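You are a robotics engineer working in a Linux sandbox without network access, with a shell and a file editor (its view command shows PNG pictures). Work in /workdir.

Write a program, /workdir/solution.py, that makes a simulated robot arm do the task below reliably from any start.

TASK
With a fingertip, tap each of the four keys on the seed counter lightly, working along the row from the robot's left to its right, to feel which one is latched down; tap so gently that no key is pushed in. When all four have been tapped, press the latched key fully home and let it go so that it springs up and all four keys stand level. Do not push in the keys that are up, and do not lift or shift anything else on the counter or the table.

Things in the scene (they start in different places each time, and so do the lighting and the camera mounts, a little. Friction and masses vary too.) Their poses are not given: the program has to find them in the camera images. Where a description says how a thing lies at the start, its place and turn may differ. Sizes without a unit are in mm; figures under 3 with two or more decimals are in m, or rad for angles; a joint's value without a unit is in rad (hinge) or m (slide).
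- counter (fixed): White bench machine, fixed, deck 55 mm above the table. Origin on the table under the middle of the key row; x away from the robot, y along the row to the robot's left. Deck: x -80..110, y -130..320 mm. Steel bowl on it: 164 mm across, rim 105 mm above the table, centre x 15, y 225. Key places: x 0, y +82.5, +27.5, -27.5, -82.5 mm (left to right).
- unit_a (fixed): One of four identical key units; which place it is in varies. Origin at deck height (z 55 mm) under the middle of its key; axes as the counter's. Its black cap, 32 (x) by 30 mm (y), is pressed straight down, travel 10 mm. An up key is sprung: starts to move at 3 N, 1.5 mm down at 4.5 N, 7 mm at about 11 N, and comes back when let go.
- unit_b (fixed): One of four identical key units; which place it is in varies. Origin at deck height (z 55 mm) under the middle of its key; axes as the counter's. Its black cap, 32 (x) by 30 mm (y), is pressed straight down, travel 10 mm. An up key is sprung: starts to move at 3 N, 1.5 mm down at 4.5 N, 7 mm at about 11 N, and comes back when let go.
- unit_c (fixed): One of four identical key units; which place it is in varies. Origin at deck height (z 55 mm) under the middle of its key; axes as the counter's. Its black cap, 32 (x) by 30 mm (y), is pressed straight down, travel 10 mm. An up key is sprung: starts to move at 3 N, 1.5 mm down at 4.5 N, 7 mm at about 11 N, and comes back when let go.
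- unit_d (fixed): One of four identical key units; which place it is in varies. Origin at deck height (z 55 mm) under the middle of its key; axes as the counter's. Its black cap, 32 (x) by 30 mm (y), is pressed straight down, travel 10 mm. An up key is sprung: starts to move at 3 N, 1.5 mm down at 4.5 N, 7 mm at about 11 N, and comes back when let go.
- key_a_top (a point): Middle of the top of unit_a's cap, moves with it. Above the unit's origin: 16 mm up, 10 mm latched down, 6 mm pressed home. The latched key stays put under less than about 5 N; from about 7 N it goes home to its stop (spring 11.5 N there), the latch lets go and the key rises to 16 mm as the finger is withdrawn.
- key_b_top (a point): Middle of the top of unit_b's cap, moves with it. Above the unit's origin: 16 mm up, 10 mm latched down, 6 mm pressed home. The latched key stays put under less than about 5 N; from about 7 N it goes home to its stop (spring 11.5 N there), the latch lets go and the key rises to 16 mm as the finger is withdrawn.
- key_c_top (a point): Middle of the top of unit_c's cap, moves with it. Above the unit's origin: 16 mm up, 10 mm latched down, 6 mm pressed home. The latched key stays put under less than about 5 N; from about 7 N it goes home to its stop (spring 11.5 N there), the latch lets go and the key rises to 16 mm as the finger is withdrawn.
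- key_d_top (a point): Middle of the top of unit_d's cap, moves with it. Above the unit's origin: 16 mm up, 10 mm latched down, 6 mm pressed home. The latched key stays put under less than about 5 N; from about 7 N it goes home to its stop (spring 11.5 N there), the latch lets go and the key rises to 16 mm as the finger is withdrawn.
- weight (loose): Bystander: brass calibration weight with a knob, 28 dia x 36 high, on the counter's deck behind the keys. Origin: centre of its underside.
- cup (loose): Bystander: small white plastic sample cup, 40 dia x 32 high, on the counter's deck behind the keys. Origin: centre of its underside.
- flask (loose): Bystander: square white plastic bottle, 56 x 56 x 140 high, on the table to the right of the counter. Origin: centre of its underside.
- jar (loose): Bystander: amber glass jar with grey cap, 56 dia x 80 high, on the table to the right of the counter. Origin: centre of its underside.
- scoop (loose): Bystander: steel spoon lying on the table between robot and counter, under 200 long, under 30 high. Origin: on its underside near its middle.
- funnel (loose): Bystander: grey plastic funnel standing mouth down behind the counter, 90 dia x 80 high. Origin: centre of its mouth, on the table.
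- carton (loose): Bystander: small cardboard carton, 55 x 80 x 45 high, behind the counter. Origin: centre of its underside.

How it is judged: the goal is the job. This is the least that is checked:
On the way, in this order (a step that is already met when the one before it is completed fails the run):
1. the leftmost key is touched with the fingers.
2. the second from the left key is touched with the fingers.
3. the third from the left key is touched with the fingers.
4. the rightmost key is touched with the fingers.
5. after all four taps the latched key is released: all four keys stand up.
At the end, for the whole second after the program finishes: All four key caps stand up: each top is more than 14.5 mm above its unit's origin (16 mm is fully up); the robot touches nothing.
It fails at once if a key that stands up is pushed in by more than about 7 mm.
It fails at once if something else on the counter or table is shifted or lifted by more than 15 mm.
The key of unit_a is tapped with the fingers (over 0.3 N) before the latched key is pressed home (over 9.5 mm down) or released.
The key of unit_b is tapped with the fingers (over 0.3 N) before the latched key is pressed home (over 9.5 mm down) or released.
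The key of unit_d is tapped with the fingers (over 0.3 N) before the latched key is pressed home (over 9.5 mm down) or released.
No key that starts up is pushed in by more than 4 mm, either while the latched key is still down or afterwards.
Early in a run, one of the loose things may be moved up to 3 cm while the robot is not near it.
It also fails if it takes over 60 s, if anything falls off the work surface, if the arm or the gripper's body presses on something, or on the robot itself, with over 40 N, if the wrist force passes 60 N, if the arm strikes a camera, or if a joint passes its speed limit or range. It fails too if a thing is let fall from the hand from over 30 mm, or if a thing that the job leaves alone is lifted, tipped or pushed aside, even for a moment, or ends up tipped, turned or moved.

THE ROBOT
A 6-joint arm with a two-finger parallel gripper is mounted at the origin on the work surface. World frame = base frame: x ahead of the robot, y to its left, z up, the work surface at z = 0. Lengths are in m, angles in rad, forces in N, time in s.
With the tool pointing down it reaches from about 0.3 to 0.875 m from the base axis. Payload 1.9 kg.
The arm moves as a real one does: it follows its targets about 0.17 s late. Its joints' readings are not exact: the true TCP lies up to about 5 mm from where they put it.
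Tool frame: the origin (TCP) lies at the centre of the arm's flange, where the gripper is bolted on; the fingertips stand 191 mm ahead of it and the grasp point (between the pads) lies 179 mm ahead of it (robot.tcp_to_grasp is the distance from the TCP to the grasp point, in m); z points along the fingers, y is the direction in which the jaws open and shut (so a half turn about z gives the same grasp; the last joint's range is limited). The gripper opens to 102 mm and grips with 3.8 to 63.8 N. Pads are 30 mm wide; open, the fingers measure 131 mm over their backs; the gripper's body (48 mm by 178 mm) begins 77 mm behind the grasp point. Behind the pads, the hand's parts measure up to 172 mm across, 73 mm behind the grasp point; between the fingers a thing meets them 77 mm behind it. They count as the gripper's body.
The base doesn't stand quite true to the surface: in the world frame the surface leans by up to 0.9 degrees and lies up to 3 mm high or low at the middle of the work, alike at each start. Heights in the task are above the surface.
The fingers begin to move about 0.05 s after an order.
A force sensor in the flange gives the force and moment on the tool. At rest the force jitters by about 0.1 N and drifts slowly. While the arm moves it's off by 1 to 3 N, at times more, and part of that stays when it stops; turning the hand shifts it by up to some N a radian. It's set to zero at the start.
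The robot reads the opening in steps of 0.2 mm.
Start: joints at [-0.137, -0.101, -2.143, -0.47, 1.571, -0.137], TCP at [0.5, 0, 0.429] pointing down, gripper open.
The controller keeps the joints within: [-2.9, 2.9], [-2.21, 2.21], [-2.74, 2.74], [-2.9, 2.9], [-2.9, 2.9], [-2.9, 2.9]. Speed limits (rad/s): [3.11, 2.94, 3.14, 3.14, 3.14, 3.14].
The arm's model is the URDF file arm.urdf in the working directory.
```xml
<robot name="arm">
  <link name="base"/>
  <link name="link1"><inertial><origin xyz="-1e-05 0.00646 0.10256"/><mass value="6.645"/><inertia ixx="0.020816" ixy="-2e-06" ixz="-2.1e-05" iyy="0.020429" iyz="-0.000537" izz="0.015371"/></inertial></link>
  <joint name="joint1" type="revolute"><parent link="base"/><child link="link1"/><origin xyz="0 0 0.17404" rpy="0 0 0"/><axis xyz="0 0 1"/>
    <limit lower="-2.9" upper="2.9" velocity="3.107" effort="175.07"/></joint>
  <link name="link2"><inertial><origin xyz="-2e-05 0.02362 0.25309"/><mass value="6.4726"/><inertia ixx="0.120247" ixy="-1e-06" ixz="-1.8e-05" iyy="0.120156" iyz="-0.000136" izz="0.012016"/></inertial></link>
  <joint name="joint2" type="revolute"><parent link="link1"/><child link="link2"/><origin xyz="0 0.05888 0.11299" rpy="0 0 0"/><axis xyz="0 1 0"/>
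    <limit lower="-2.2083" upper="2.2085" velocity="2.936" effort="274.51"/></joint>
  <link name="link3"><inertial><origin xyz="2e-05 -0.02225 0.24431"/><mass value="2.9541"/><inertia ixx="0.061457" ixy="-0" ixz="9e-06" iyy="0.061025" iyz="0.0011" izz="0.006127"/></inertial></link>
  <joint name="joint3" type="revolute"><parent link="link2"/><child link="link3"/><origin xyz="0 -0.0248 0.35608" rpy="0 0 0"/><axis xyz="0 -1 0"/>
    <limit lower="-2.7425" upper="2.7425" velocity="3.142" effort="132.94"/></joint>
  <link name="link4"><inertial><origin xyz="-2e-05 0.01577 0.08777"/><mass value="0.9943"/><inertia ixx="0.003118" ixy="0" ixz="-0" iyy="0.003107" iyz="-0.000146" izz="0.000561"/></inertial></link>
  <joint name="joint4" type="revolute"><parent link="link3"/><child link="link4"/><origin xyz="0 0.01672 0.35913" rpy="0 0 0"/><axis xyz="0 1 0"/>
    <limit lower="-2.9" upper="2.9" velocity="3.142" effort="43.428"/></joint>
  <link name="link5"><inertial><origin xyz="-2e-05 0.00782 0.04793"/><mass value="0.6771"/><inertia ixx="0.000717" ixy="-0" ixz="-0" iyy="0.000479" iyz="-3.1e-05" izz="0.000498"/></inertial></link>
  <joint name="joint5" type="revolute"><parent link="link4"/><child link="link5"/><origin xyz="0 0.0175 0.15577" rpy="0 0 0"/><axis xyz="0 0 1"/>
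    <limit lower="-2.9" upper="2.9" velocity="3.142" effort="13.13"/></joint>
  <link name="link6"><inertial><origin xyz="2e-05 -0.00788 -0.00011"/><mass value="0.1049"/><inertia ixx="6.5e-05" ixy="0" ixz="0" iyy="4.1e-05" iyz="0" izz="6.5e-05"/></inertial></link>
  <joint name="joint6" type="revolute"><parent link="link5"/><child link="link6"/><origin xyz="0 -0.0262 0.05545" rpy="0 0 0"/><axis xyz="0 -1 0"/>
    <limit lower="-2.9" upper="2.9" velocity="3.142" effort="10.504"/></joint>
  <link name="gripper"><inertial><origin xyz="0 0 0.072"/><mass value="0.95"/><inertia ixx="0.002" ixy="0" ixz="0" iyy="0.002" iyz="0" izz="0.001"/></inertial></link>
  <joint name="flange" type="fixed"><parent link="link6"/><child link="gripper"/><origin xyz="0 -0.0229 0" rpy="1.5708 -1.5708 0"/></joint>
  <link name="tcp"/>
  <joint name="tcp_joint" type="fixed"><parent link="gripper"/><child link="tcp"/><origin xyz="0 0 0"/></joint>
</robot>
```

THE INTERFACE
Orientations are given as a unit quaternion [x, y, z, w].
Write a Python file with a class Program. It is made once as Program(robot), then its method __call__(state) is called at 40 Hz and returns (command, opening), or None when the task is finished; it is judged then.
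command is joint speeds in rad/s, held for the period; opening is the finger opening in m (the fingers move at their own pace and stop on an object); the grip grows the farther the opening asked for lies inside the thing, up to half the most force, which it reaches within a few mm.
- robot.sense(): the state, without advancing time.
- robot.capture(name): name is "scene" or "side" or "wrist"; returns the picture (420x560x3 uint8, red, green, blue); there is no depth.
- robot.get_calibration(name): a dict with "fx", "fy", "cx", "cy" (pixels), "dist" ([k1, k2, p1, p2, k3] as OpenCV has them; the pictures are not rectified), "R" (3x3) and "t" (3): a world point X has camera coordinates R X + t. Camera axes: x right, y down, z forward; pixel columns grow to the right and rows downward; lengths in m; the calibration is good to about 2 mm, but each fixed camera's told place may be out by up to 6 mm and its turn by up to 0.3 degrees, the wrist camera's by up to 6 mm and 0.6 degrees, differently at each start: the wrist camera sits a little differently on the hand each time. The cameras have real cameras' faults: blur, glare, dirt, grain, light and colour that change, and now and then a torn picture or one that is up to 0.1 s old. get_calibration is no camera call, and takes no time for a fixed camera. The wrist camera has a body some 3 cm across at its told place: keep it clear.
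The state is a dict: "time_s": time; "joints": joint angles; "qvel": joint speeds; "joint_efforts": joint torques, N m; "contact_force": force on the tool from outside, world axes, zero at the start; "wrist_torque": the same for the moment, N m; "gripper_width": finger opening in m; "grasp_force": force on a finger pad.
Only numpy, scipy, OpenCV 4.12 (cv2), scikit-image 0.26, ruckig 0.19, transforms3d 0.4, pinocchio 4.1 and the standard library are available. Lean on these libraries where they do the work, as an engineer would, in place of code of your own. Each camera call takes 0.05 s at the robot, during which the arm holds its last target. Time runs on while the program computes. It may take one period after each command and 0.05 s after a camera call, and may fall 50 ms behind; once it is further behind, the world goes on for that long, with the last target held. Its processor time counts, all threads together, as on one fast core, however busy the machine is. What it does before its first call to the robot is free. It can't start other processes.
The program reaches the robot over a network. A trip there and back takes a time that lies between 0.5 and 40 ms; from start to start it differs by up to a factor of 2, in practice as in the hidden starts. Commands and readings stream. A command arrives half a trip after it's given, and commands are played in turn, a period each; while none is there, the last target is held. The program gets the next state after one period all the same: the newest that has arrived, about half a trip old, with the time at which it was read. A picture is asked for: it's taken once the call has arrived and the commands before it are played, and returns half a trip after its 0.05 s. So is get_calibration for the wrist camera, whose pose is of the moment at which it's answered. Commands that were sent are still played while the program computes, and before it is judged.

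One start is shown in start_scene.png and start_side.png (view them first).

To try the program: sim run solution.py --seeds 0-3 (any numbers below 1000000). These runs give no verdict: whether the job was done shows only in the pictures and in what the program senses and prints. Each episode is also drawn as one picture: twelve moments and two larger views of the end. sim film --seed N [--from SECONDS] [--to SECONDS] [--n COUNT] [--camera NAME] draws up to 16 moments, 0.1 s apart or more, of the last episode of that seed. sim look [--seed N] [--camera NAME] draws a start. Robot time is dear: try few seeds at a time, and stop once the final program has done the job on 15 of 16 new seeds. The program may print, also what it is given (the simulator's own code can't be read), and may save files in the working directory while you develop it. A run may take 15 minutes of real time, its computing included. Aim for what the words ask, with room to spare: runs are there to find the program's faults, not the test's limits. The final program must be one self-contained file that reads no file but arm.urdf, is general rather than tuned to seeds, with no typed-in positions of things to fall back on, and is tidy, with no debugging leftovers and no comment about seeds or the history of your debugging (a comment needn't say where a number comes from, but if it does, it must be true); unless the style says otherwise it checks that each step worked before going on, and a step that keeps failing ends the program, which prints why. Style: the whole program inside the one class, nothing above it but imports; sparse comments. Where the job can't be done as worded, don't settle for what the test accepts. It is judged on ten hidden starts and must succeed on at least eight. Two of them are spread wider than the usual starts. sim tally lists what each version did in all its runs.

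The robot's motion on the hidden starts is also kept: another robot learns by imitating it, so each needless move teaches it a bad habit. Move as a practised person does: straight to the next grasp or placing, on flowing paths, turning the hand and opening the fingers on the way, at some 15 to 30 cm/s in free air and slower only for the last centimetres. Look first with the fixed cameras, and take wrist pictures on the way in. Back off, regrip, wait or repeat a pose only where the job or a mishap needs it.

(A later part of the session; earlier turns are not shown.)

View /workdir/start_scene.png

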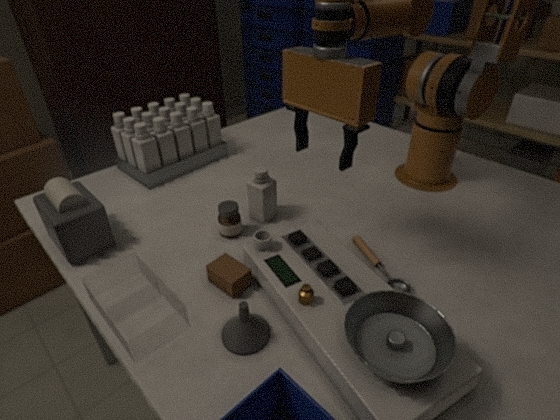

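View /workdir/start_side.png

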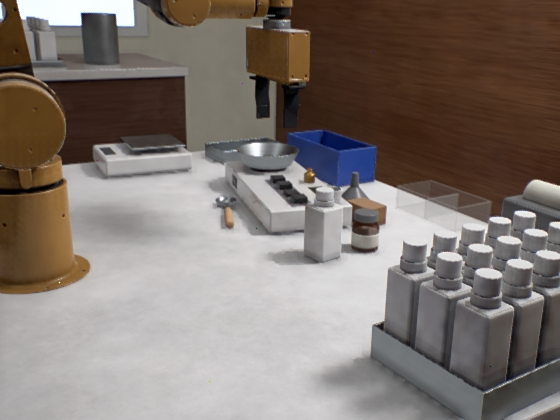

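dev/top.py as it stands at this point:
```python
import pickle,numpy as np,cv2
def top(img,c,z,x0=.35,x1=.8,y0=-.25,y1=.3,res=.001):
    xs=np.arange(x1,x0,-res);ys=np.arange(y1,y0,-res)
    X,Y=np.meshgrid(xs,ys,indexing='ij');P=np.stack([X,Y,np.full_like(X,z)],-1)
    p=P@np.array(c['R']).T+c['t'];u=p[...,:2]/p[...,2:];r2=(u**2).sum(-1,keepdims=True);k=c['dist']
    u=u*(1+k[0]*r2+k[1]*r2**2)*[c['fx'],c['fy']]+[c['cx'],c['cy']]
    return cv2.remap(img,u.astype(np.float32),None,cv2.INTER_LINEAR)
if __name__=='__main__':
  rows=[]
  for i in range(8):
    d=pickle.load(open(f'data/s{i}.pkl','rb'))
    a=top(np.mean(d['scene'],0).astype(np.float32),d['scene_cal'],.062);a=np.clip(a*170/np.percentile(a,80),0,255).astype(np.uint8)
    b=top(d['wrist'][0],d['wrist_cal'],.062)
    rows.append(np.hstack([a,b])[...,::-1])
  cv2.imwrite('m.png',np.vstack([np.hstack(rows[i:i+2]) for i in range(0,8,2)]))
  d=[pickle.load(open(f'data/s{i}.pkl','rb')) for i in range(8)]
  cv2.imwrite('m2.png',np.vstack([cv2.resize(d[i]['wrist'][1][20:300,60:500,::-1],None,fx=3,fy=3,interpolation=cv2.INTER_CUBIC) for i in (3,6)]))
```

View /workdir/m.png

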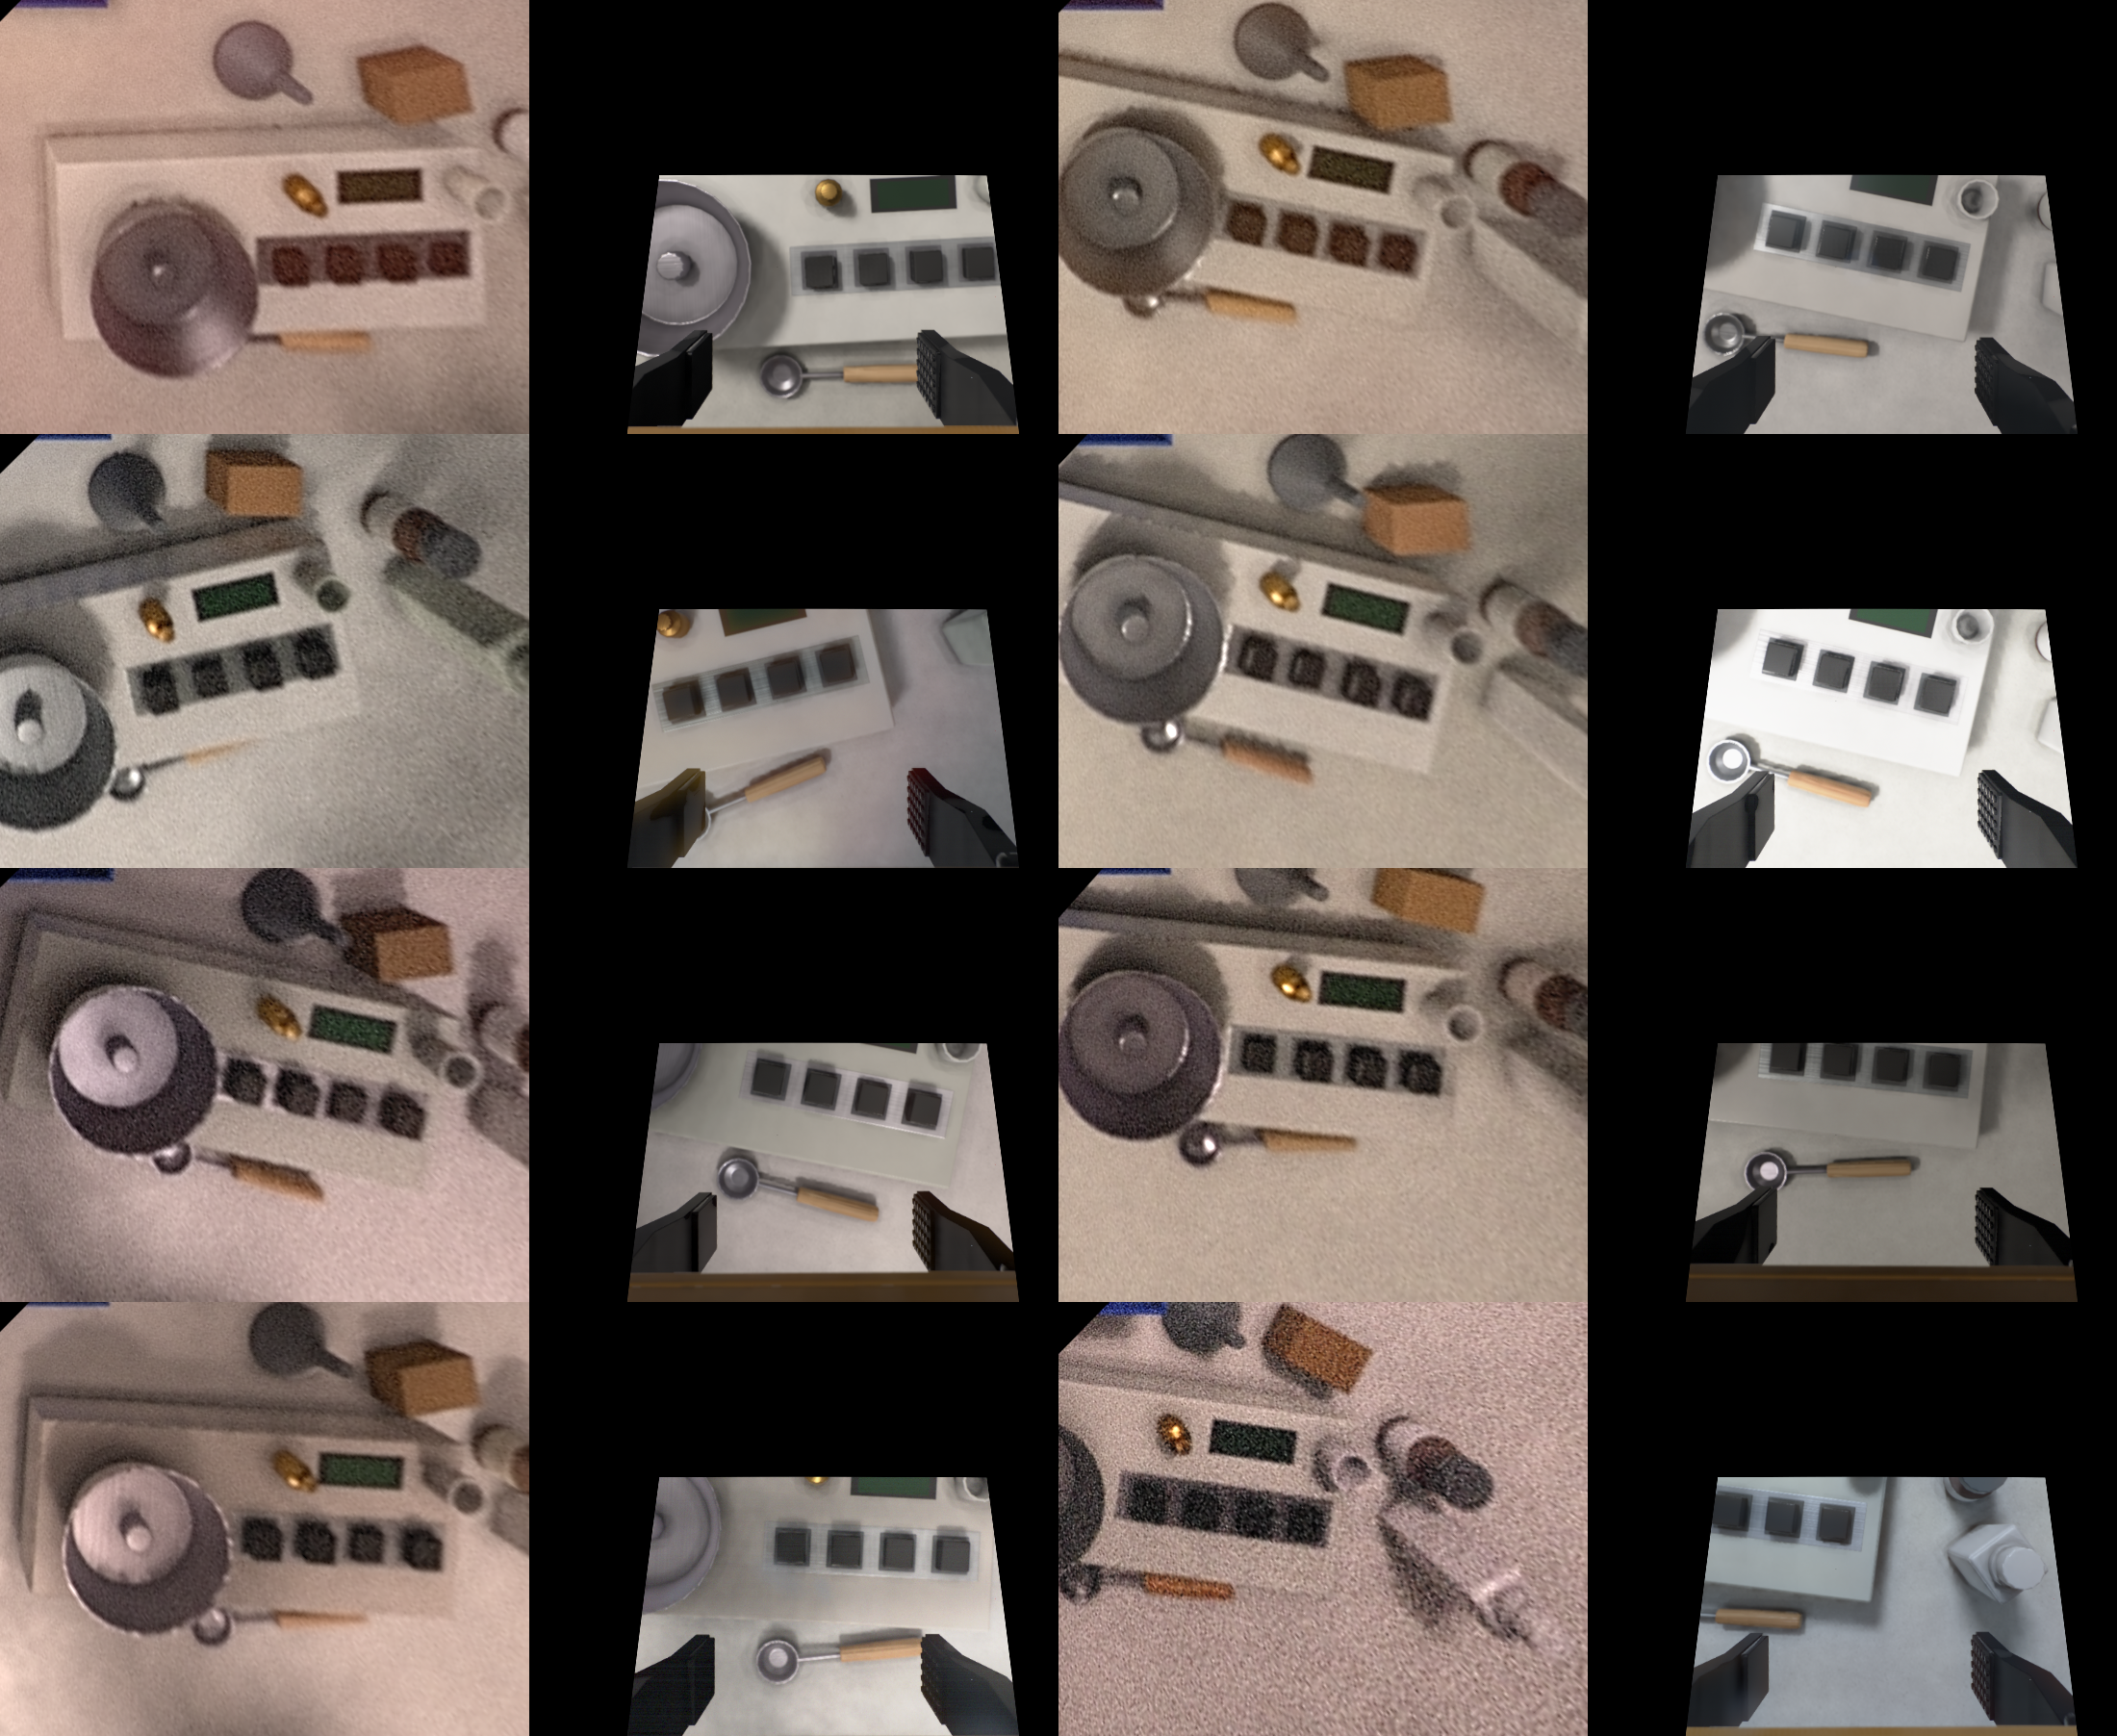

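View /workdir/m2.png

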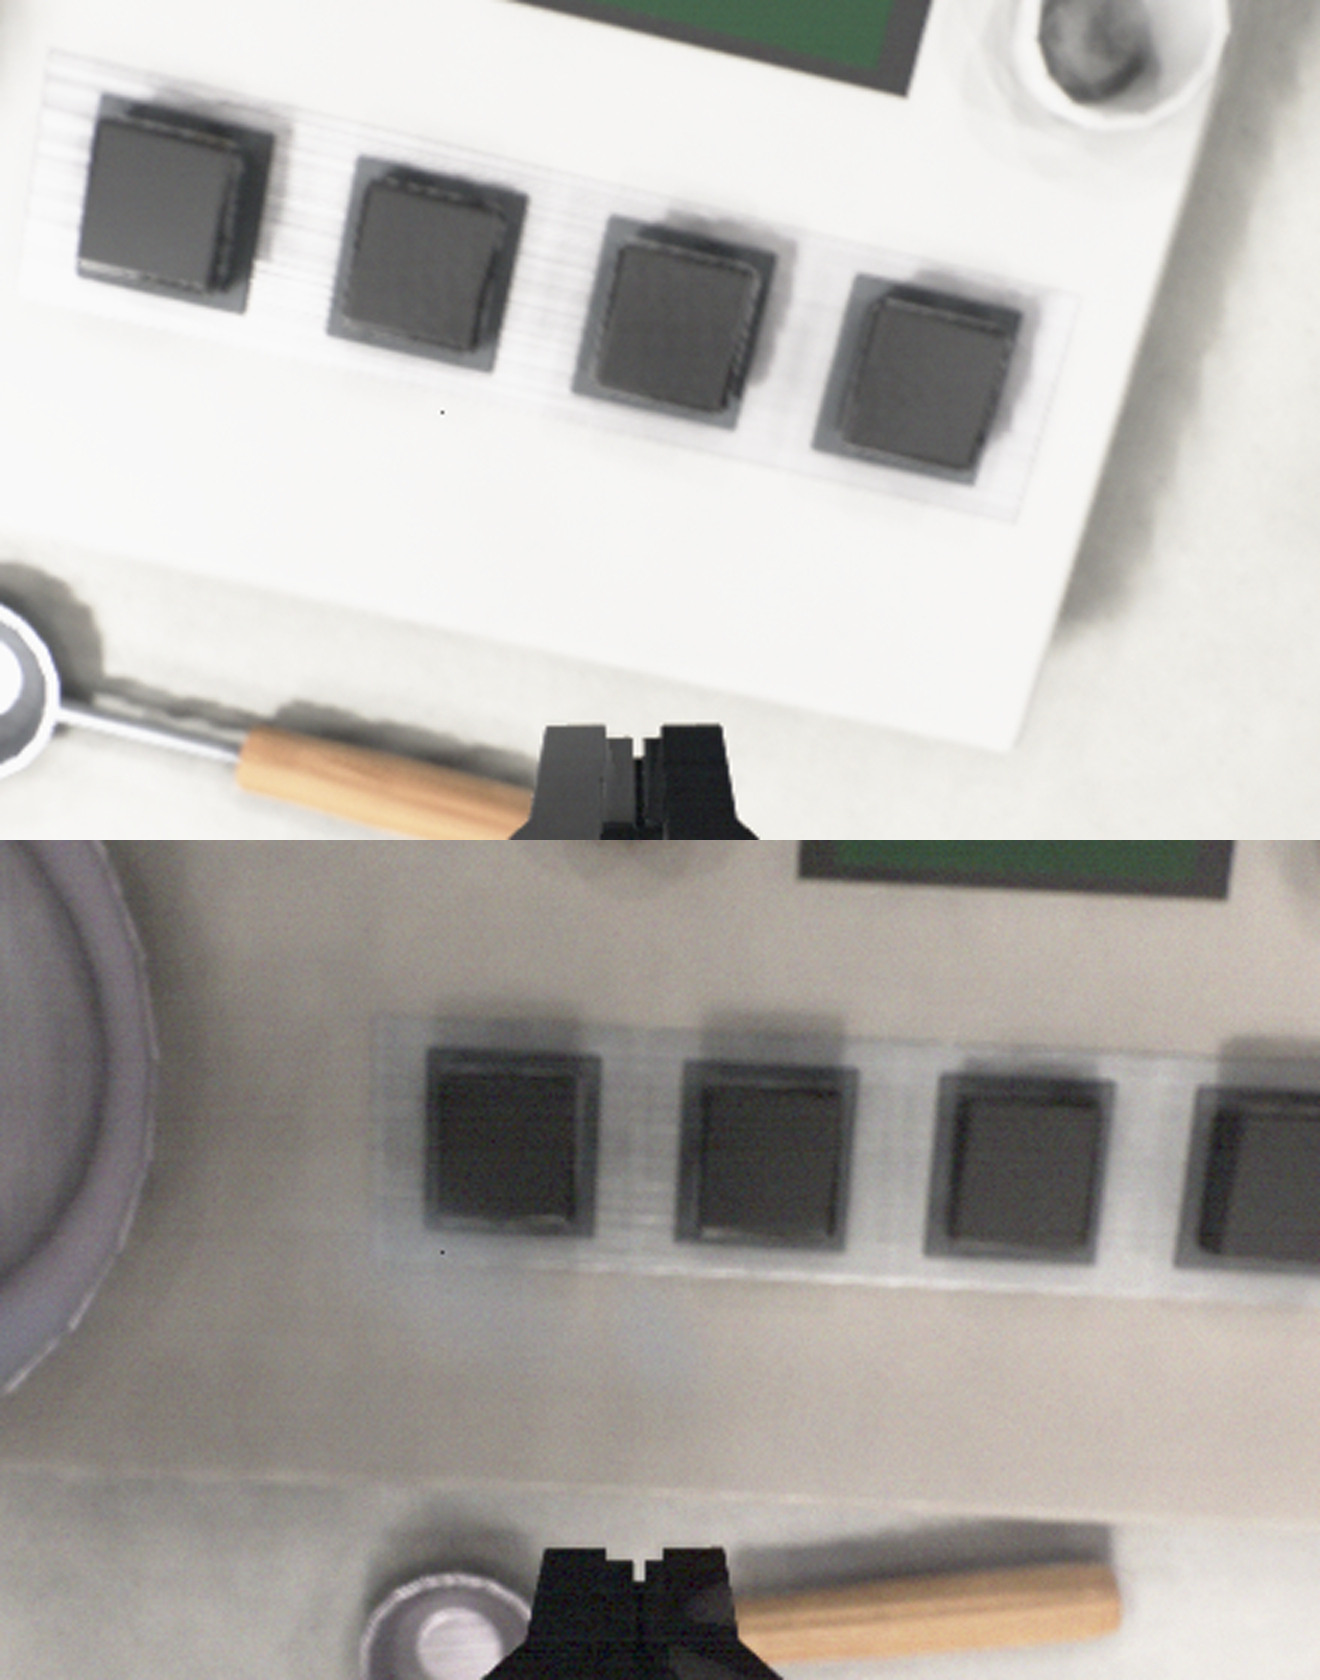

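```bash
cd /workdir; cat > dev/m.py <<'E'
import pickle,numpy as np,cv2
d=[pickle.load(open(f'data/s{i}.pkl','rb')) for i in range(8)]
rows=[]
for x in d:
    im=x['wrist'][0][215:365,:,::-1]
    im=(255*(im/255.)**.6).astype(np.uint8)
    rows.append(cv2.resize(np.hstack([im[:,30:160],im[:,380:510]]),None,fx=3,fy=3,interpolation=cv2.INTER_CUBIC))
cv2.imwrite('m.png',np.vstack([np.hstack(rows[i:i+2]) for i in range(0,8,2)]))
from top import top
x=d[0]
a=top(x['wrist'][0],x['wrist_cal'],.055,.45,.63,-.15,.08,.0002)
cv2.imwrite('m2.png',a[...,::-1])
E
python3 dev/m.py
```

View /workdir/m.png

View /workdir/m2.png

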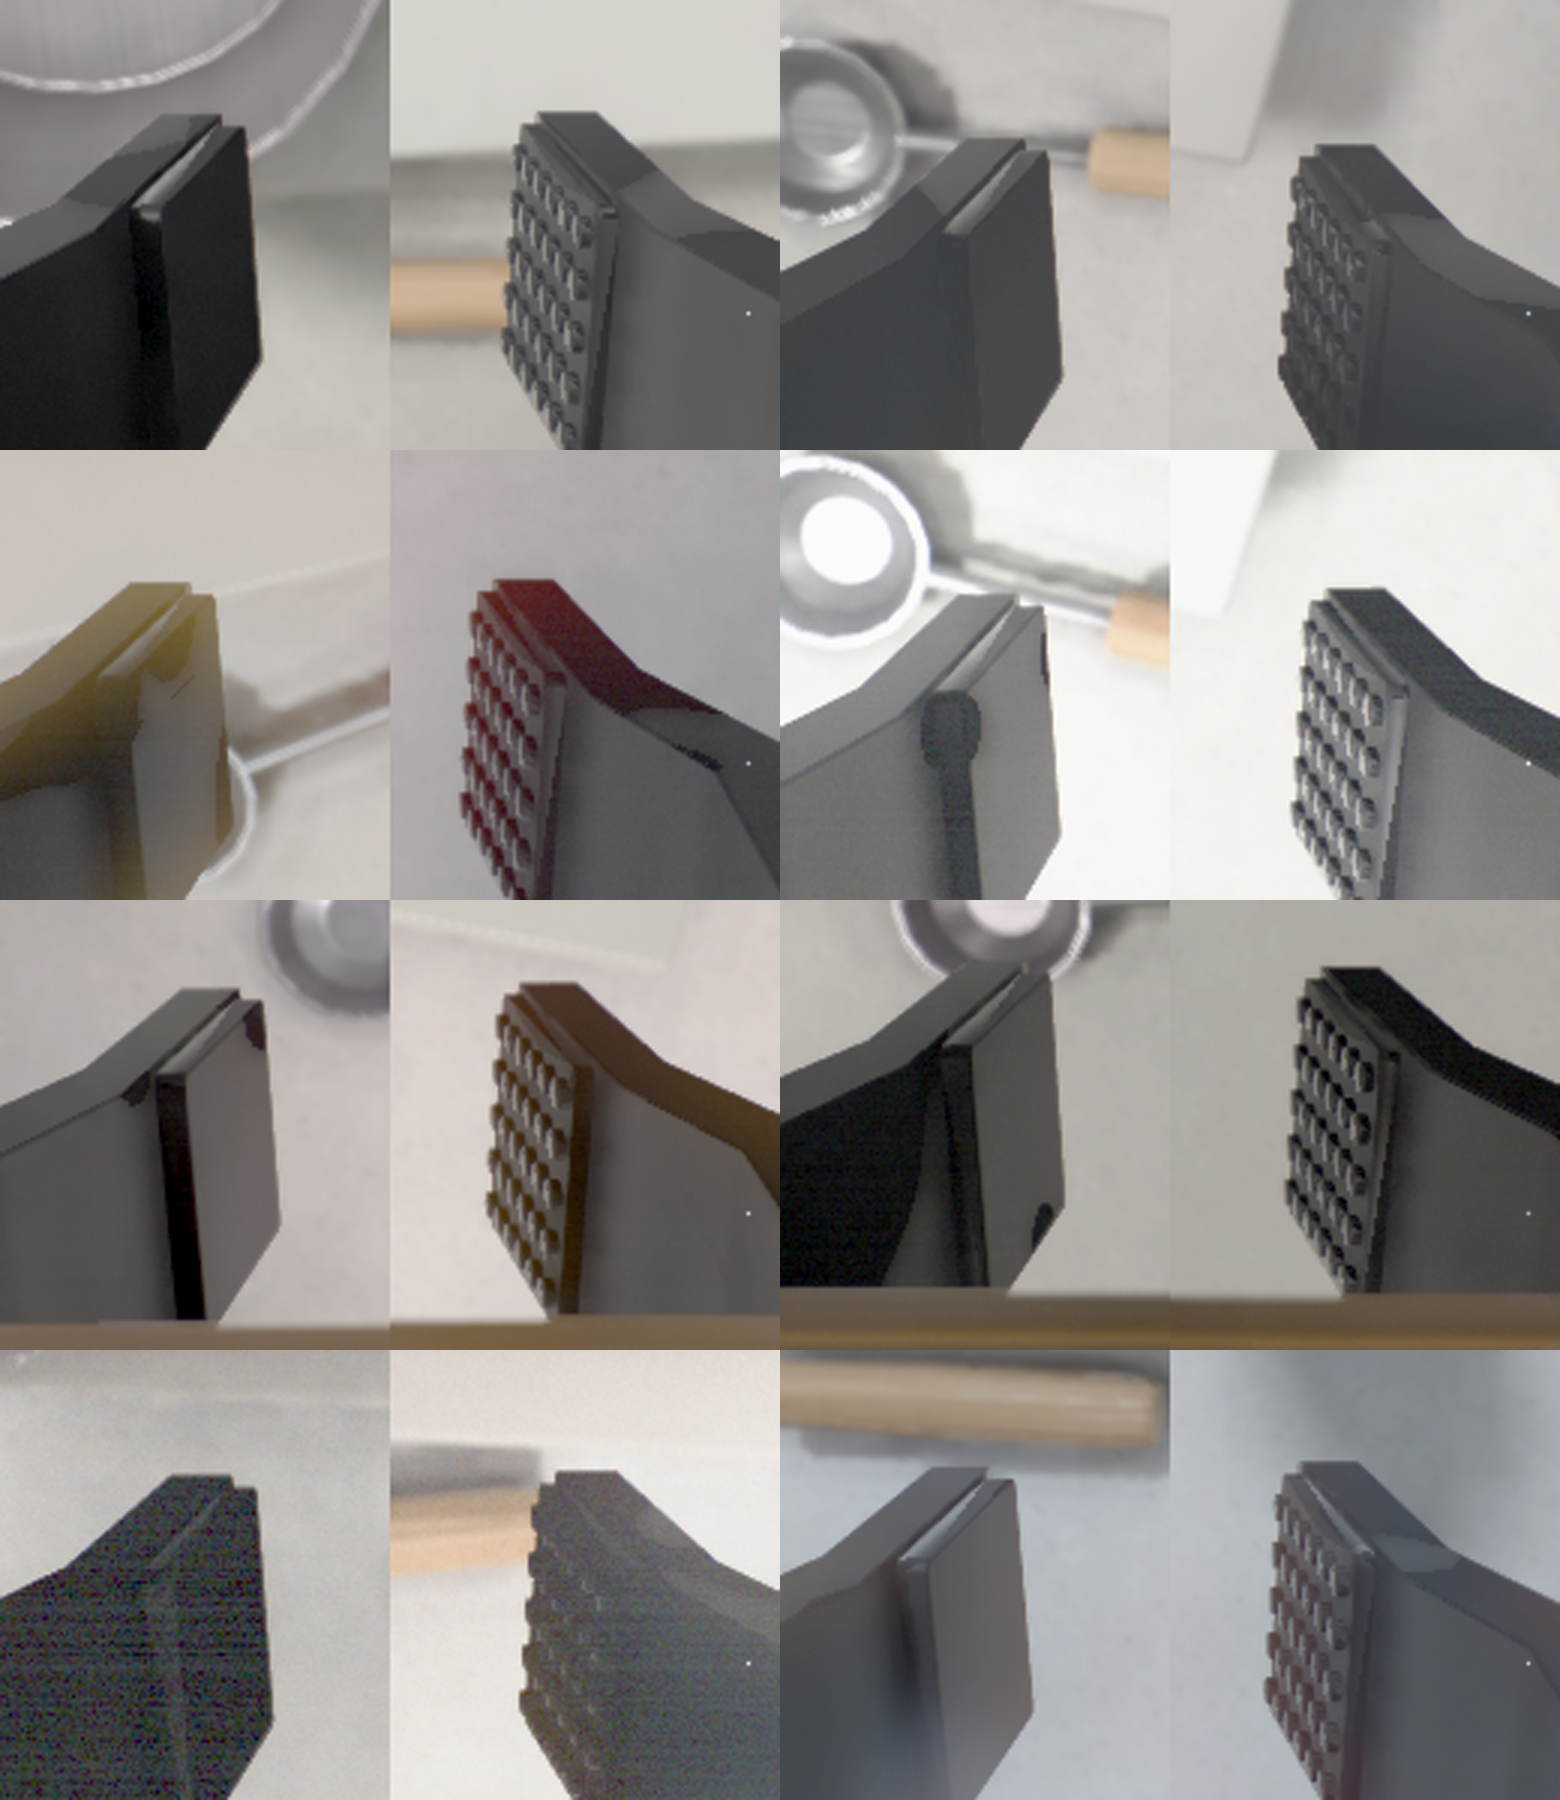

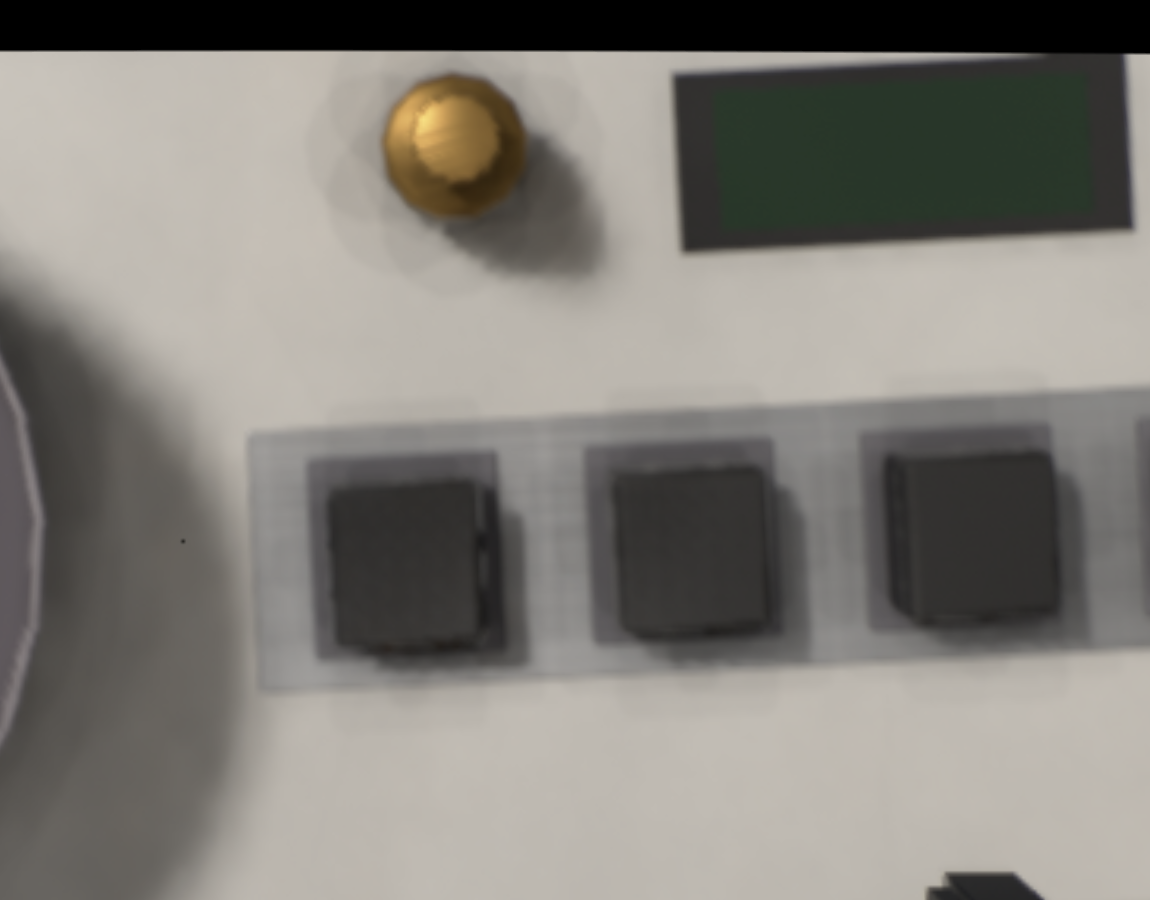

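```bash
cd /workdir; cat > solution.py <<'E'
import cv2
import numpy as np
import pinocchio as pin
from scipy.interpolate import BPoly


class Program:
    """Feels along the four keys from left to right, then releases the latched one."""

    DT = 0.025
    TIP = 0.191
    DECK = 0.055
    KEY_UP = 0.016
    LATCH_DEPTH = 0.006
    KEY_Y = (0.0825, 0.0275, -0.0275, -0.0825)
    # Marks on the deck, in the counter's frame: centre x, centre y, size x, size y.
    BEZEL = (0.0, 0.0, 0.040, 0.038)
    CAP = (0.0, 0.0, 0.032, 0.030)
    STRIP = (0.0, 0.0, 0.052, 0.226)
    DISPLAY = (0.076, -0.020, 0.036, 0.090)

    TAP_SPEED = 0.006
    TOUCH_FORCE = 0.8

    class Failed(Exception):
        pass

    def __init__(self, robot):
        cv2.setNumThreads(1)
        self.robot = robot
        self.model = pin.buildModelFromUrdf("arm.urdf")
        self.data = self.model.createData()
        self.tcp = self.model.getFrameId("tcp")
        self.steps = self.job()

    def __call__(self, state):
        self.state = state
        try:
            return next(self.steps), 0.0
        except StopIteration:
            return None
        except self.Failed as why:
            print("Stopped:", why)
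            return None

    # The job

    def job(self):
        self.q = np.array(self.state["joints"])
        hand = self.flange(self.q)
        self.pos = np.append(self.tip(self.q), np.arctan2(hand.rotation[1, 0], hand.rotation[0, 0]))
        self.vel = np.zeros(4)
        self.find_counter()
        self.calibrate_wrist()
        top = self.DECK + self.KEY_UP
        look = self.over(0, top + 0.065)
        yield from self.glide((max(0.9, np.linalg.norm((look - self.pos)[:3]) / 0.15), look, -0.09))
        self.refine_counter()
        yield from self.glide((0.8, self.over(0, top + 0.011), -self.TAP_SPEED))
        hs = []
        for i in range(4):
            z0 = self.pos[2]
            f = []
            while True:
                f.append(self.state["contact_force"][2])
                if len(f) > 14 and f[-1] - np.median(f[-9:-3]) > self.TOUCH_FORCE:
                    break
                if self.pos[2] < top - 0.016:
                    raise self.Failed("no key")
                yield self.step(self.pos + [0, 0, -self.TAP_SPEED * self.DT, 0])
            hs.append(self.tip(self.state["joints"])[2])
            print(i, self.state["time_s"], hs[-1], self.pos[2])
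            self.vel[2] = 0.03
            z = max(hs) + (0.006 if i == 0 else 0)
            yield from self.glide((0.3, self.over(i, z + 0.008), 0))
            n = i + 1 if i < 3 else int(np.argmin(hs))
            yield from self.glide((0.7 if i < 3 else 1.0, self.over(n, z + 0.004), -self.TAP_SPEED))
        while self.state["contact_force"][2] < 20 and self.pos[2] > hs[n] - 0.008:
            yield self.step(self.pos + [0, 0, -self.TAP_SPEED * self.DT, 0])
        while self.pos[2] < max(hs) + 0.008:
            yield self.step(self.pos + [0, 0, 0.02 * self.DT, 0])
        yield from self.glide((0.5, self.over(n, z + 0.04), 0))

    # Motion. A pose is the fingertips' x, y, z and the hand's yaw.

    def flange(self, q):
        pin.framesForwardKinematics(self.model, self.data, np.asarray(q))
        return self.data.oMf[self.tcp].copy()

    def tip(self, q):
        return self.flange(q).act(np.array([0, 0, self.TIP]))

    def over(self, key, z):
        x, y, yaw = self.counter
        return np.array([x - self.KEY_Y[key] * np.sin(yaw), y + self.KEY_Y[key] * np.cos(yaw), z, yaw])

    def step(self, pos):
        goal = pin.SE3(pin.rpy.rpyToMatrix(np.pi, 0, pos[3]), pos[:3] + [0, 0, self.TIP])
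        q = self.q.copy()
        for _ in range(3):
            error = pin.log6(self.flange(q).actInv(goal)).vector
            q += np.linalg.solve(pin.computeFrameJacobian(self.model, self.data, q, self.tcp), error)
        speeds = (q - self.q) / self.DT
        speeds /= max(1.0, np.abs(speeds).max() / 2.0)
        self.q = self.q + speeds * self.DT
        self.vel, self.pos = (pos - self.pos) / self.DT, pos
        return speeds

    def glide(self, *legs):
        times, knots = [0.0], [[self.pos, self.vel, np.zeros(4)]]
        for seconds, pos, climb in legs:
            times.append(times[-1] + round(seconds / self.DT) * self.DT)
            knots.append([pos, np.array([0, 0, climb, 0.0]), np.zeros(4)])
        path = BPoly.from_derivatives(times, knots)
        for pos in path(np.arange(1, round(times[-1] / self.DT) + 1) * self.DT):
            yield self.step(pos)

    # Vision

    @staticmethod
    def project(cal, points):
        p = points @ np.asarray(cal["R"]).T + cal["t"]
        u = p[..., :2] / p[..., 2:]
        r2 = (u * u).sum(-1, keepdims=True)
        k1, k2, _, _, k3 = cal["dist"]
        return u * (1 + r2 * (k1 + r2 * (k2 + r2 * k3))) * [cal["fx"], cal["fy"]] + [cal["cx"], cal["cy"]]

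    @staticmethod
    def turn(yaw):
        return np.array([[np.cos(yaw), -np.sin(yaw)], [np.sin(yaw), np.cos(yaw)]])

    @staticmethod
    def corners(mark):
        return np.array(mark[:2]) + np.array([[1, 1], [1, -1], [-1, -1], [-1, 1]]) * mark[2:] / 2

    @staticmethod
    def paint(canvas, pixels, shade):
        hull = cv2.convexHull(np.round(pixels * 16).astype(np.int32))
        cv2.fillConvexPoly(canvas, hull, shade, cv2.LINE_AA, 4)

    @staticmethod
    def match(view, pattern):
        """Score and (column, row) of the pattern's best place in the view."""
        scores = cv2.matchTemplate(view, pattern.astype(np.float32), cv2.TM_CCOEFF_NORMED)
        _, score, _, place = cv2.minMaxLoc(scores)
        return score, np.array(place, float)

    def picture(self, camera):
        return cv2.cvtColor(self.robot.capture(camera), cv2.COLOR_RGB2GRAY).astype(np.float32)

    def plan_view(self, grey, cal, origin, yaw, shape, cell, z):
        """The picture laid on a level plane: columns run along x and rows along y, from origin."""
        rows, columns = np.indices(shape)
        xy = origin + (np.stack([columns, rows], -1) * cell) @ self.turn(yaw).T
        pixels = self.project(cal, np.dstack([xy, np.full(shape, z)])).astype(np.float32)
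        return cv2.remap(grey, pixels, None, cv2.INTER_LINEAR, borderMode=cv2.BORDER_REPLICATE)

    def find_counter(self):
        """Searches the arm's reach in the scene camera for the pattern of keys and display."""
        cal = self.robot.get_calibration("scene")
        cell, origin, middle = 0.0025, np.array([0.25, -0.45]), np.array([0.03, 0.0])
        frames = []
        for _ in range(3):
            frames += [self.picture("scene") for _ in range(2)]
            grey = cv2.GaussianBlur(np.mean(frames, 0), (0, 0), 0.8)
            view = np.log(self.plan_view(grey, cal, origin, 0.0, (360, 280), cell, self.DECK + 0.005) + 5)
            found = []
            for yaw in np.radians(np.arange(-45, 46, 2.5)):
                turn = self.turn(yaw)
                half = np.abs(turn) @ [0.07, 0.115] if False else np.array([0.075, 0.12])
                pattern = np.full(np.round(2 * half[::-1] / cell).astype(int), 200, np.uint8)
                marks = [(self.STRIP, 130), (self.DISPLAY, 30)]
                marks += [((0.0, y) + self.BEZEL[2:], 30) for y in self.KEY_Y]
                for mark, shade in marks:
                    self.paint(pattern, ((self.corners(mark) - middle) @ turn.T + half) / cell, shade)
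                score, place = self.match(view, pattern)
                found.append((score, *(origin + place * cell + half - turn @ middle), yaw))
            score, *self.counter = max(found)
            print("scene", round(score, 2), np.round(self.counter, 4))
            if score > 0.55:
                return
        raise self.Failed("the scene camera does not show the row of keys")

    def calibrate_wrist(self):
        """Places the wrist camera on the hand, corrected by where it sees the open fingertips."""
        cal = self.robot.get_calibration("wrist")
        mount = pin.SE3(np.array(cal["R"]), np.array(cal["t"])) * self.flange(self.q)
        self.wrist = dict(cal, R=mount.rotation.copy(), t=mount.translation.copy())
        gap = self.state["gripper_width"] / 2
        for _ in range(2):
            grey = np.log(self.picture("wrist") + 20)
            told, seen, scores = [], [], []
            for side in (-1, 1):
                finger = np.array([[x, side * (gap + y), self.TIP - z]
                                   for x in (-0.015, 0.015) for y in (0, 0.010) for z in (0, 0.03)])
                pixels = self.project(self.wrist, finger)
                corner = self.project(self.wrist, np.array([0.015, side * (gap + 0.005), self.TIP]))
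                u, v = np.round(corner).astype(int) - (30, 15)
                pattern = np.full((60, 60), 200, np.uint8)
                self.paint(pattern, pixels - (u, v), 0)
                score, place = self.match(grey[v - 28:v + 88, u - 28:u + 88], pattern)
                told.append(corner), seen.append(corner + place - 28), scores.append(score)
            told, seen = [(np.array(p) - [cal["cx"], cal["cy"]]) / cal["fx"] for p in (told, seen)]
            depth = mount.act(np.array([0.015, 0, self.TIP]))[2]
            true_depth = depth * np.linalg.norm(told[1] - told[0]) / np.linalg.norm(seen[1] - seen[0])
            shift = np.append(seen.mean(0), 1) * true_depth - np.append(told.mean(0), 1) * depth
            skew = (seen - told)[1, 1] - (seen - told)[0, 1]
            print("fingers", np.round(scores, 2), np.round(shift * 1000, 1), round(skew, 4))
            if min(scores) > 0.6 and np.abs(shift).max() < 0.01 and abs(skew) < 0.012:
                self.wrist["t"] += shift
                return

    def refine_counter(self):
        """Measures the row in a wrist picture taken above the first key."""
        grey = np.log(self.picture("wrist") + 20)
        now = self.robot.sense()
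        hand = self.flange(np.array(now["joints"]) - 0.05 * np.array(now["qvel"]))
        camera = pin.SE3(self.wrist["R"], self.wrist["t"]) * hand.inverse()
        cal = dict(self.wrist, R=camera.rotation, t=camera.translation)
        eye = camera.inverse().translation
        yaw, cell, reach = self.counter[2], 0.001, 20
        turn = self.turn(yaw)
        # The fingers hide the near edge of the key below them, so the pattern leaves that edge out.
        corner = np.array([-0.008, -0.027])
        places, seen = [], []
        for key in range(3):
            centre = self.over(key, 0)[:2]
            origin = centre + turn @ (corner - reach * cell)
            view = self.plan_view(grey, cal, origin, yaw, (55 + 2 * reach, 36 + 2 * reach), cell, self.DECK)
            foot = (eye[:2] - centre) @ turn
            cap = foot + (self.corners(self.CAP) - foot) / (1 - self.KEY_UP / (eye[2] - self.DECK))
            pattern = np.full((55, 36), 200, np.uint8)
            self.paint(pattern, (self.corners(self.BEZEL) - corner) / cell, 60)
            self.paint(pattern, (cap - corner) / cell, 20)
            score, place = self.match(view, pattern)
            print(" key", round(score, 2), place - reach)
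            if score > 0.6:
                places.append(1j * self.KEY_Y[key])
                seen.append(complex(*(centre + turn @ (place - reach) * cell)))
        if len(seen) < 2:
            return False
        # The row's apparent scale takes out any error in the camera's height.
        gain, middle = np.polyfit(places, seen, 1)
        foot = complex(*eye[:2])
        middle = foot + (middle - foot) / abs(gain)
        self.counter = [middle.real, middle.imag, np.angle(gain)]
        print("wrist", np.round(self.counter, 4), abs(gain))
        return True
E
cat > dev/off.py <<'E'
import sys,pickle,numpy as np,time
sys.path.insert(0,'.')
from solution import Program
class R:
    def __init__(s,d): s.d=d; s.n=0
    def get_calibration(s,n): return s.d[n+'_cal']
    def capture(s,n): s.n+=1; return s.d[n][s.n%3 if n=='scene' else 0]
    def sense(s): return s.d['st'][0]
for i in range(8):
    d=pickle.load(open(f'data/s{i}.pkl','rb'));p=Program(R(d));p.state=d['st'][0];p.q=p.state['joints'];print('--',i)
    t=time.process_time();p.find_counter();t1=time.process_time();p.calibrate_wrist();t2=time.process_time();p.refine_counter();print(t1-t,t2-t1,time.process_time()-t2)
E
python3 dev/off.py
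```

```text
-- 0
scene 0.88 [ 0.53   -0.0838  0.0436]
fingers [0.85 0.9 ] [-0.3  2.9 -4.2] -0.0057
 key 0.94 [-7. -2.]
 key 0.94 [-6. -1.]
 key 0.92 [-6.  0.]
wrist [ 0.5232 -0.0861  0.0529] 0.981860268458226
0.05805757 0.0020634800000000064 0.0032525800000000604
-- 1
scene 0.84 [ 0.5505  0.0252 -0.1745]
fingers [0.85 0.91] [ 0.7  6.2 -0. ] 0.0057
 key 0.89 [  1. -13.]
 key 0.89 [  0. -13.]
 key 0.93 [ -2. -11.]
wrist [ 0.5469  0.014  -0.2023] 0.9821968966564961
0.05546677 0.0021180100000000035 0.0030879500000000615
-- 2
scene 0.82 [0.5507 0.056  0.2182]
fingers [0.89 0.89] [-4.3  4.4 -2.1] -0.0019
 key 0.87 [-6. -2.]
 key 0.9 [-7.  0.]
 key 0.92 [-6.  1.]
wrist [0.5437 0.0568 0.2182] 0.9727272727272721
0.05529520999999993 0.002113780000000176 0.0031079499999999705
-- 3
scene 0.87 [ 0.5482  0.014  -0.2182]
fingers [0.83 0.88] [ 1.2  5.8 -2.6] -0.0075
 key 0.9 [5. 4.]
 key 0.93 [3. 6.]
 key 0.95 [3. 6.]
wrist [ 0.5522  0.0194 -0.2367] 0.9819865175556928
0.05458059000000004 0.002091469999999873 0.0030058399999999263
-- 4
scene 0.77 [ 0.5607 -0.036  -0.2182]
fingers [0.83 0.91] [-0.5 -0.1  1.6] -0.0057
 key 0.95 [2. 7.]
 key 0.92 [3. 8.]
 key 0.93 [4. 8.]
wrist [ 0.5658 -0.0293 -0.1998] 0.9910758825431467
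0.05514858 0.0021216699999999644 0.0031137999999999444
-- 5
scene 0.86 [ 0.5951  0.0076 -0.0873]
fingers [0.82 0.89] [ -2.7   1.5 -13.9] -0.0585
fingers [0.82 0.89] [ -2.7   1.5 -13.9] -0.0585
 key 0.65 [20.  2.]
 key 0.68 [1. 3.]
 key 0.95 [1. 4.]
wrist [ 0.5981  0.0109 -0.2614] 0.9968960090664233
0.05461171999999981 0.003705270000000205 0.003041189999999805
-- 6
scene 0.83 [ 0.55   -0.0537 -0.0436]
fingers [0.96 0.91] [ 1.2  3.4 -5.7] -0.0019
 key 0.94 [-7.  0.]
 key 0.93 [-7.  0.]
 key 0.91 [-6.  1.]
wrist [ 0.5434 -0.0533 -0.0345] 0.9909507914494945
0.05558167000000003 0.0021032800000000407 0.0029998699999997935
-- 7
scene 0.88 [ 0.5803  0.1264 -0.1309]
fingers [0.8  0.87] [-1.8  2.8 -3.7] -0.0075
 key 0.66 [ -6. -20.]
 key 0.83 [ 0. -4.]
 key 0.91 [ 1. -5.]
wrist [ 0.5813  0.1399 -0.0573] 0.8659776875716253
0.054302340000000004 0.002050659999999871 0.0030353700000000927
```

```bash
cd /workdir; mkdir -p logs; cat > dev/mk.sh <<'E'
# builds dev/logged.py = solution + logging subclass
cp solution.py dev/logged.py
cat >> dev/logged.py <<'F'

import pickle, hashlib
Base = Program
class Rec:
    def __init__(s, r): s.r=r; s.pics=[]; s.cals={}; s.senses=[]
    def capture(s, n):
        im=s.r.capture(n); s.pics.append((n,im)); return im
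    def get_calibration(s, n):
        s.cals[n]=s.r.get_calibration(n); return s.cals[n]
    def sense(s):
        x=s.r.sense(); s.senses.append(x); return x
class Program(Base):
    def __init__(s, robot):
        s.rec=Rec(robot); Base.__init__(s, s.rec); s.log=[]
    def __call__(s, st):
        out=Base.__call__(s, st)
        s.log.append(dict(st, pos=np.array(s.pos), qc=s.q.copy(), tip=s.tip(st['joints']), counter=list(getattr(s,'counter',[]))))
        if out is None:
            n=hashlib.md5(s.rec.pics[0][1].tobytes()).hexdigest()[:6]
            pickle.dump(dict(log=s.log,pics=s.rec.pics,cals=s.rec.cals,senses=s.rec.senses),open(f'/workdir/logs/{n}.pkl','wb'))
            print('log',n)
        return out
F
E
cat > dev/plot.py <<'E'
import sys,pickle,numpy as np,cv2
def panel(t,ys,lo,hi,step,W=1800,H=330,t0=None,t1=None):
    im=np.full((H,W,3),255,np.uint8);t0=t[0] if t0 is None else t0;t1=t[-1] if t1 is None else t1
    X=lambda a:(np.array(a)-t0)/(t1-t0)*W;Y=lambda a:H-(np.array(a)-lo)/(hi-lo)*H
    for v in np.arange(np.ceil(lo/step)*step,hi,step): cv2.line(im,(0,int(Y(v))),(W,int(Y(v))),(220,)*3);cv2.putText(im,f'{v:g}',(2,int(Y(v))),0,.4,(0,0,0))
    for v in np.arange(np.ceil(t0),t1,1): cv2.line(im,(int(X(v)),0),(int(X(v)),H),(220,)*3);cv2.putText(im,f'{v:g}',(int(X(v)),H-3),0,.4,(0,0,0))
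    for y,c in zip(ys,[(200,0,0),(0,0,220),(0,160,0),(160,160,0)]): cv2.polylines(im,[(np.c_[X(t),Y(y)]*8).astype(np.int32)],False,c,1,cv2.LINE_AA,3)
    return im
out=[]
for n in sys.argv[1:]:
    L=pickle.load(open(f'logs/{n}.pkl','rb'))['log'];g=lambda k:np.array([l[k] for l in L]);t=g('time_s');F=g('contact_force')
    out+=[panel(t,[g('tip')[:,2]*1e3,g('pos')[:,2]*1e3],52,95,5,H=260),panel(t,[F[:,2],F[:,0],F[:,1]],-4,16,2)]
cv2.imwrite('m.png',np.vstack(out))
E
sh dev/mk.sh; sim run dev/logged.py --seeds 0-1
```

```text
seed 0: ran (18.64 s)
  peaks (forces smoothed over 0.04 s; joint_speed as a share of its limit): {'wrist_N': 21.42, 'joint_speed': 0.22}
  printed:
    scene 0.87 [ 0.5482  0.014  -0.2182]
    fingers [0.83 0.88] [ 1.2  5.8 -2.6] -0.0075
     key 0.91 [8. 5.]
     key 0.92 [5. 8.]
     key 0.87 [5. 9.]
    wrist [ 0.5522  0.019  -0.2465] 0.964022221204058
    0 4.3417 0.0695264825825847 0.06820000000000025
    1 8.1917 0.06374462422638114 0.06242648258258501
    2 10.0417 0.06979308952498328 0.0684264825825848
    3 11.9167 0.06990719160911993 0.06854308952498338
    log b408d2
seed 1: ran (18.87 s)
  peaks (forces smoothed over 0.04 s; joint_speed as a share of its limit): {'wrist_N': 21.51, 'joint_speed': 0.17}
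  printed:
    scene 0.82 [0.5507 0.056  0.2182]
    fingers [0.9  0.89] [-4.3  4.4 -2.1] -0.0019
     key 0.91 [0. 0.]
     key 0.93 [-4.  4.]
     key 0.89 [-3.  4.]
    wrist [0.5449 0.0558 0.1899] 0.9640222212040582
    0 4.5417 0.06909207187071009 0.06775000000000025
    1 8.3667 0.06346244128429354 0.0621420718707104
    2 10.1917 0.06968499556584812 0.06814207187071018
    3 12.0667 0.0699534220810108 0.06843499556584821
    log 59370f
seed 0 drawn, picture: /workdir/pics/film_10_0.png
seed 1 drawn, picture: /workdir/pics/film_10_1.png
2 run
```

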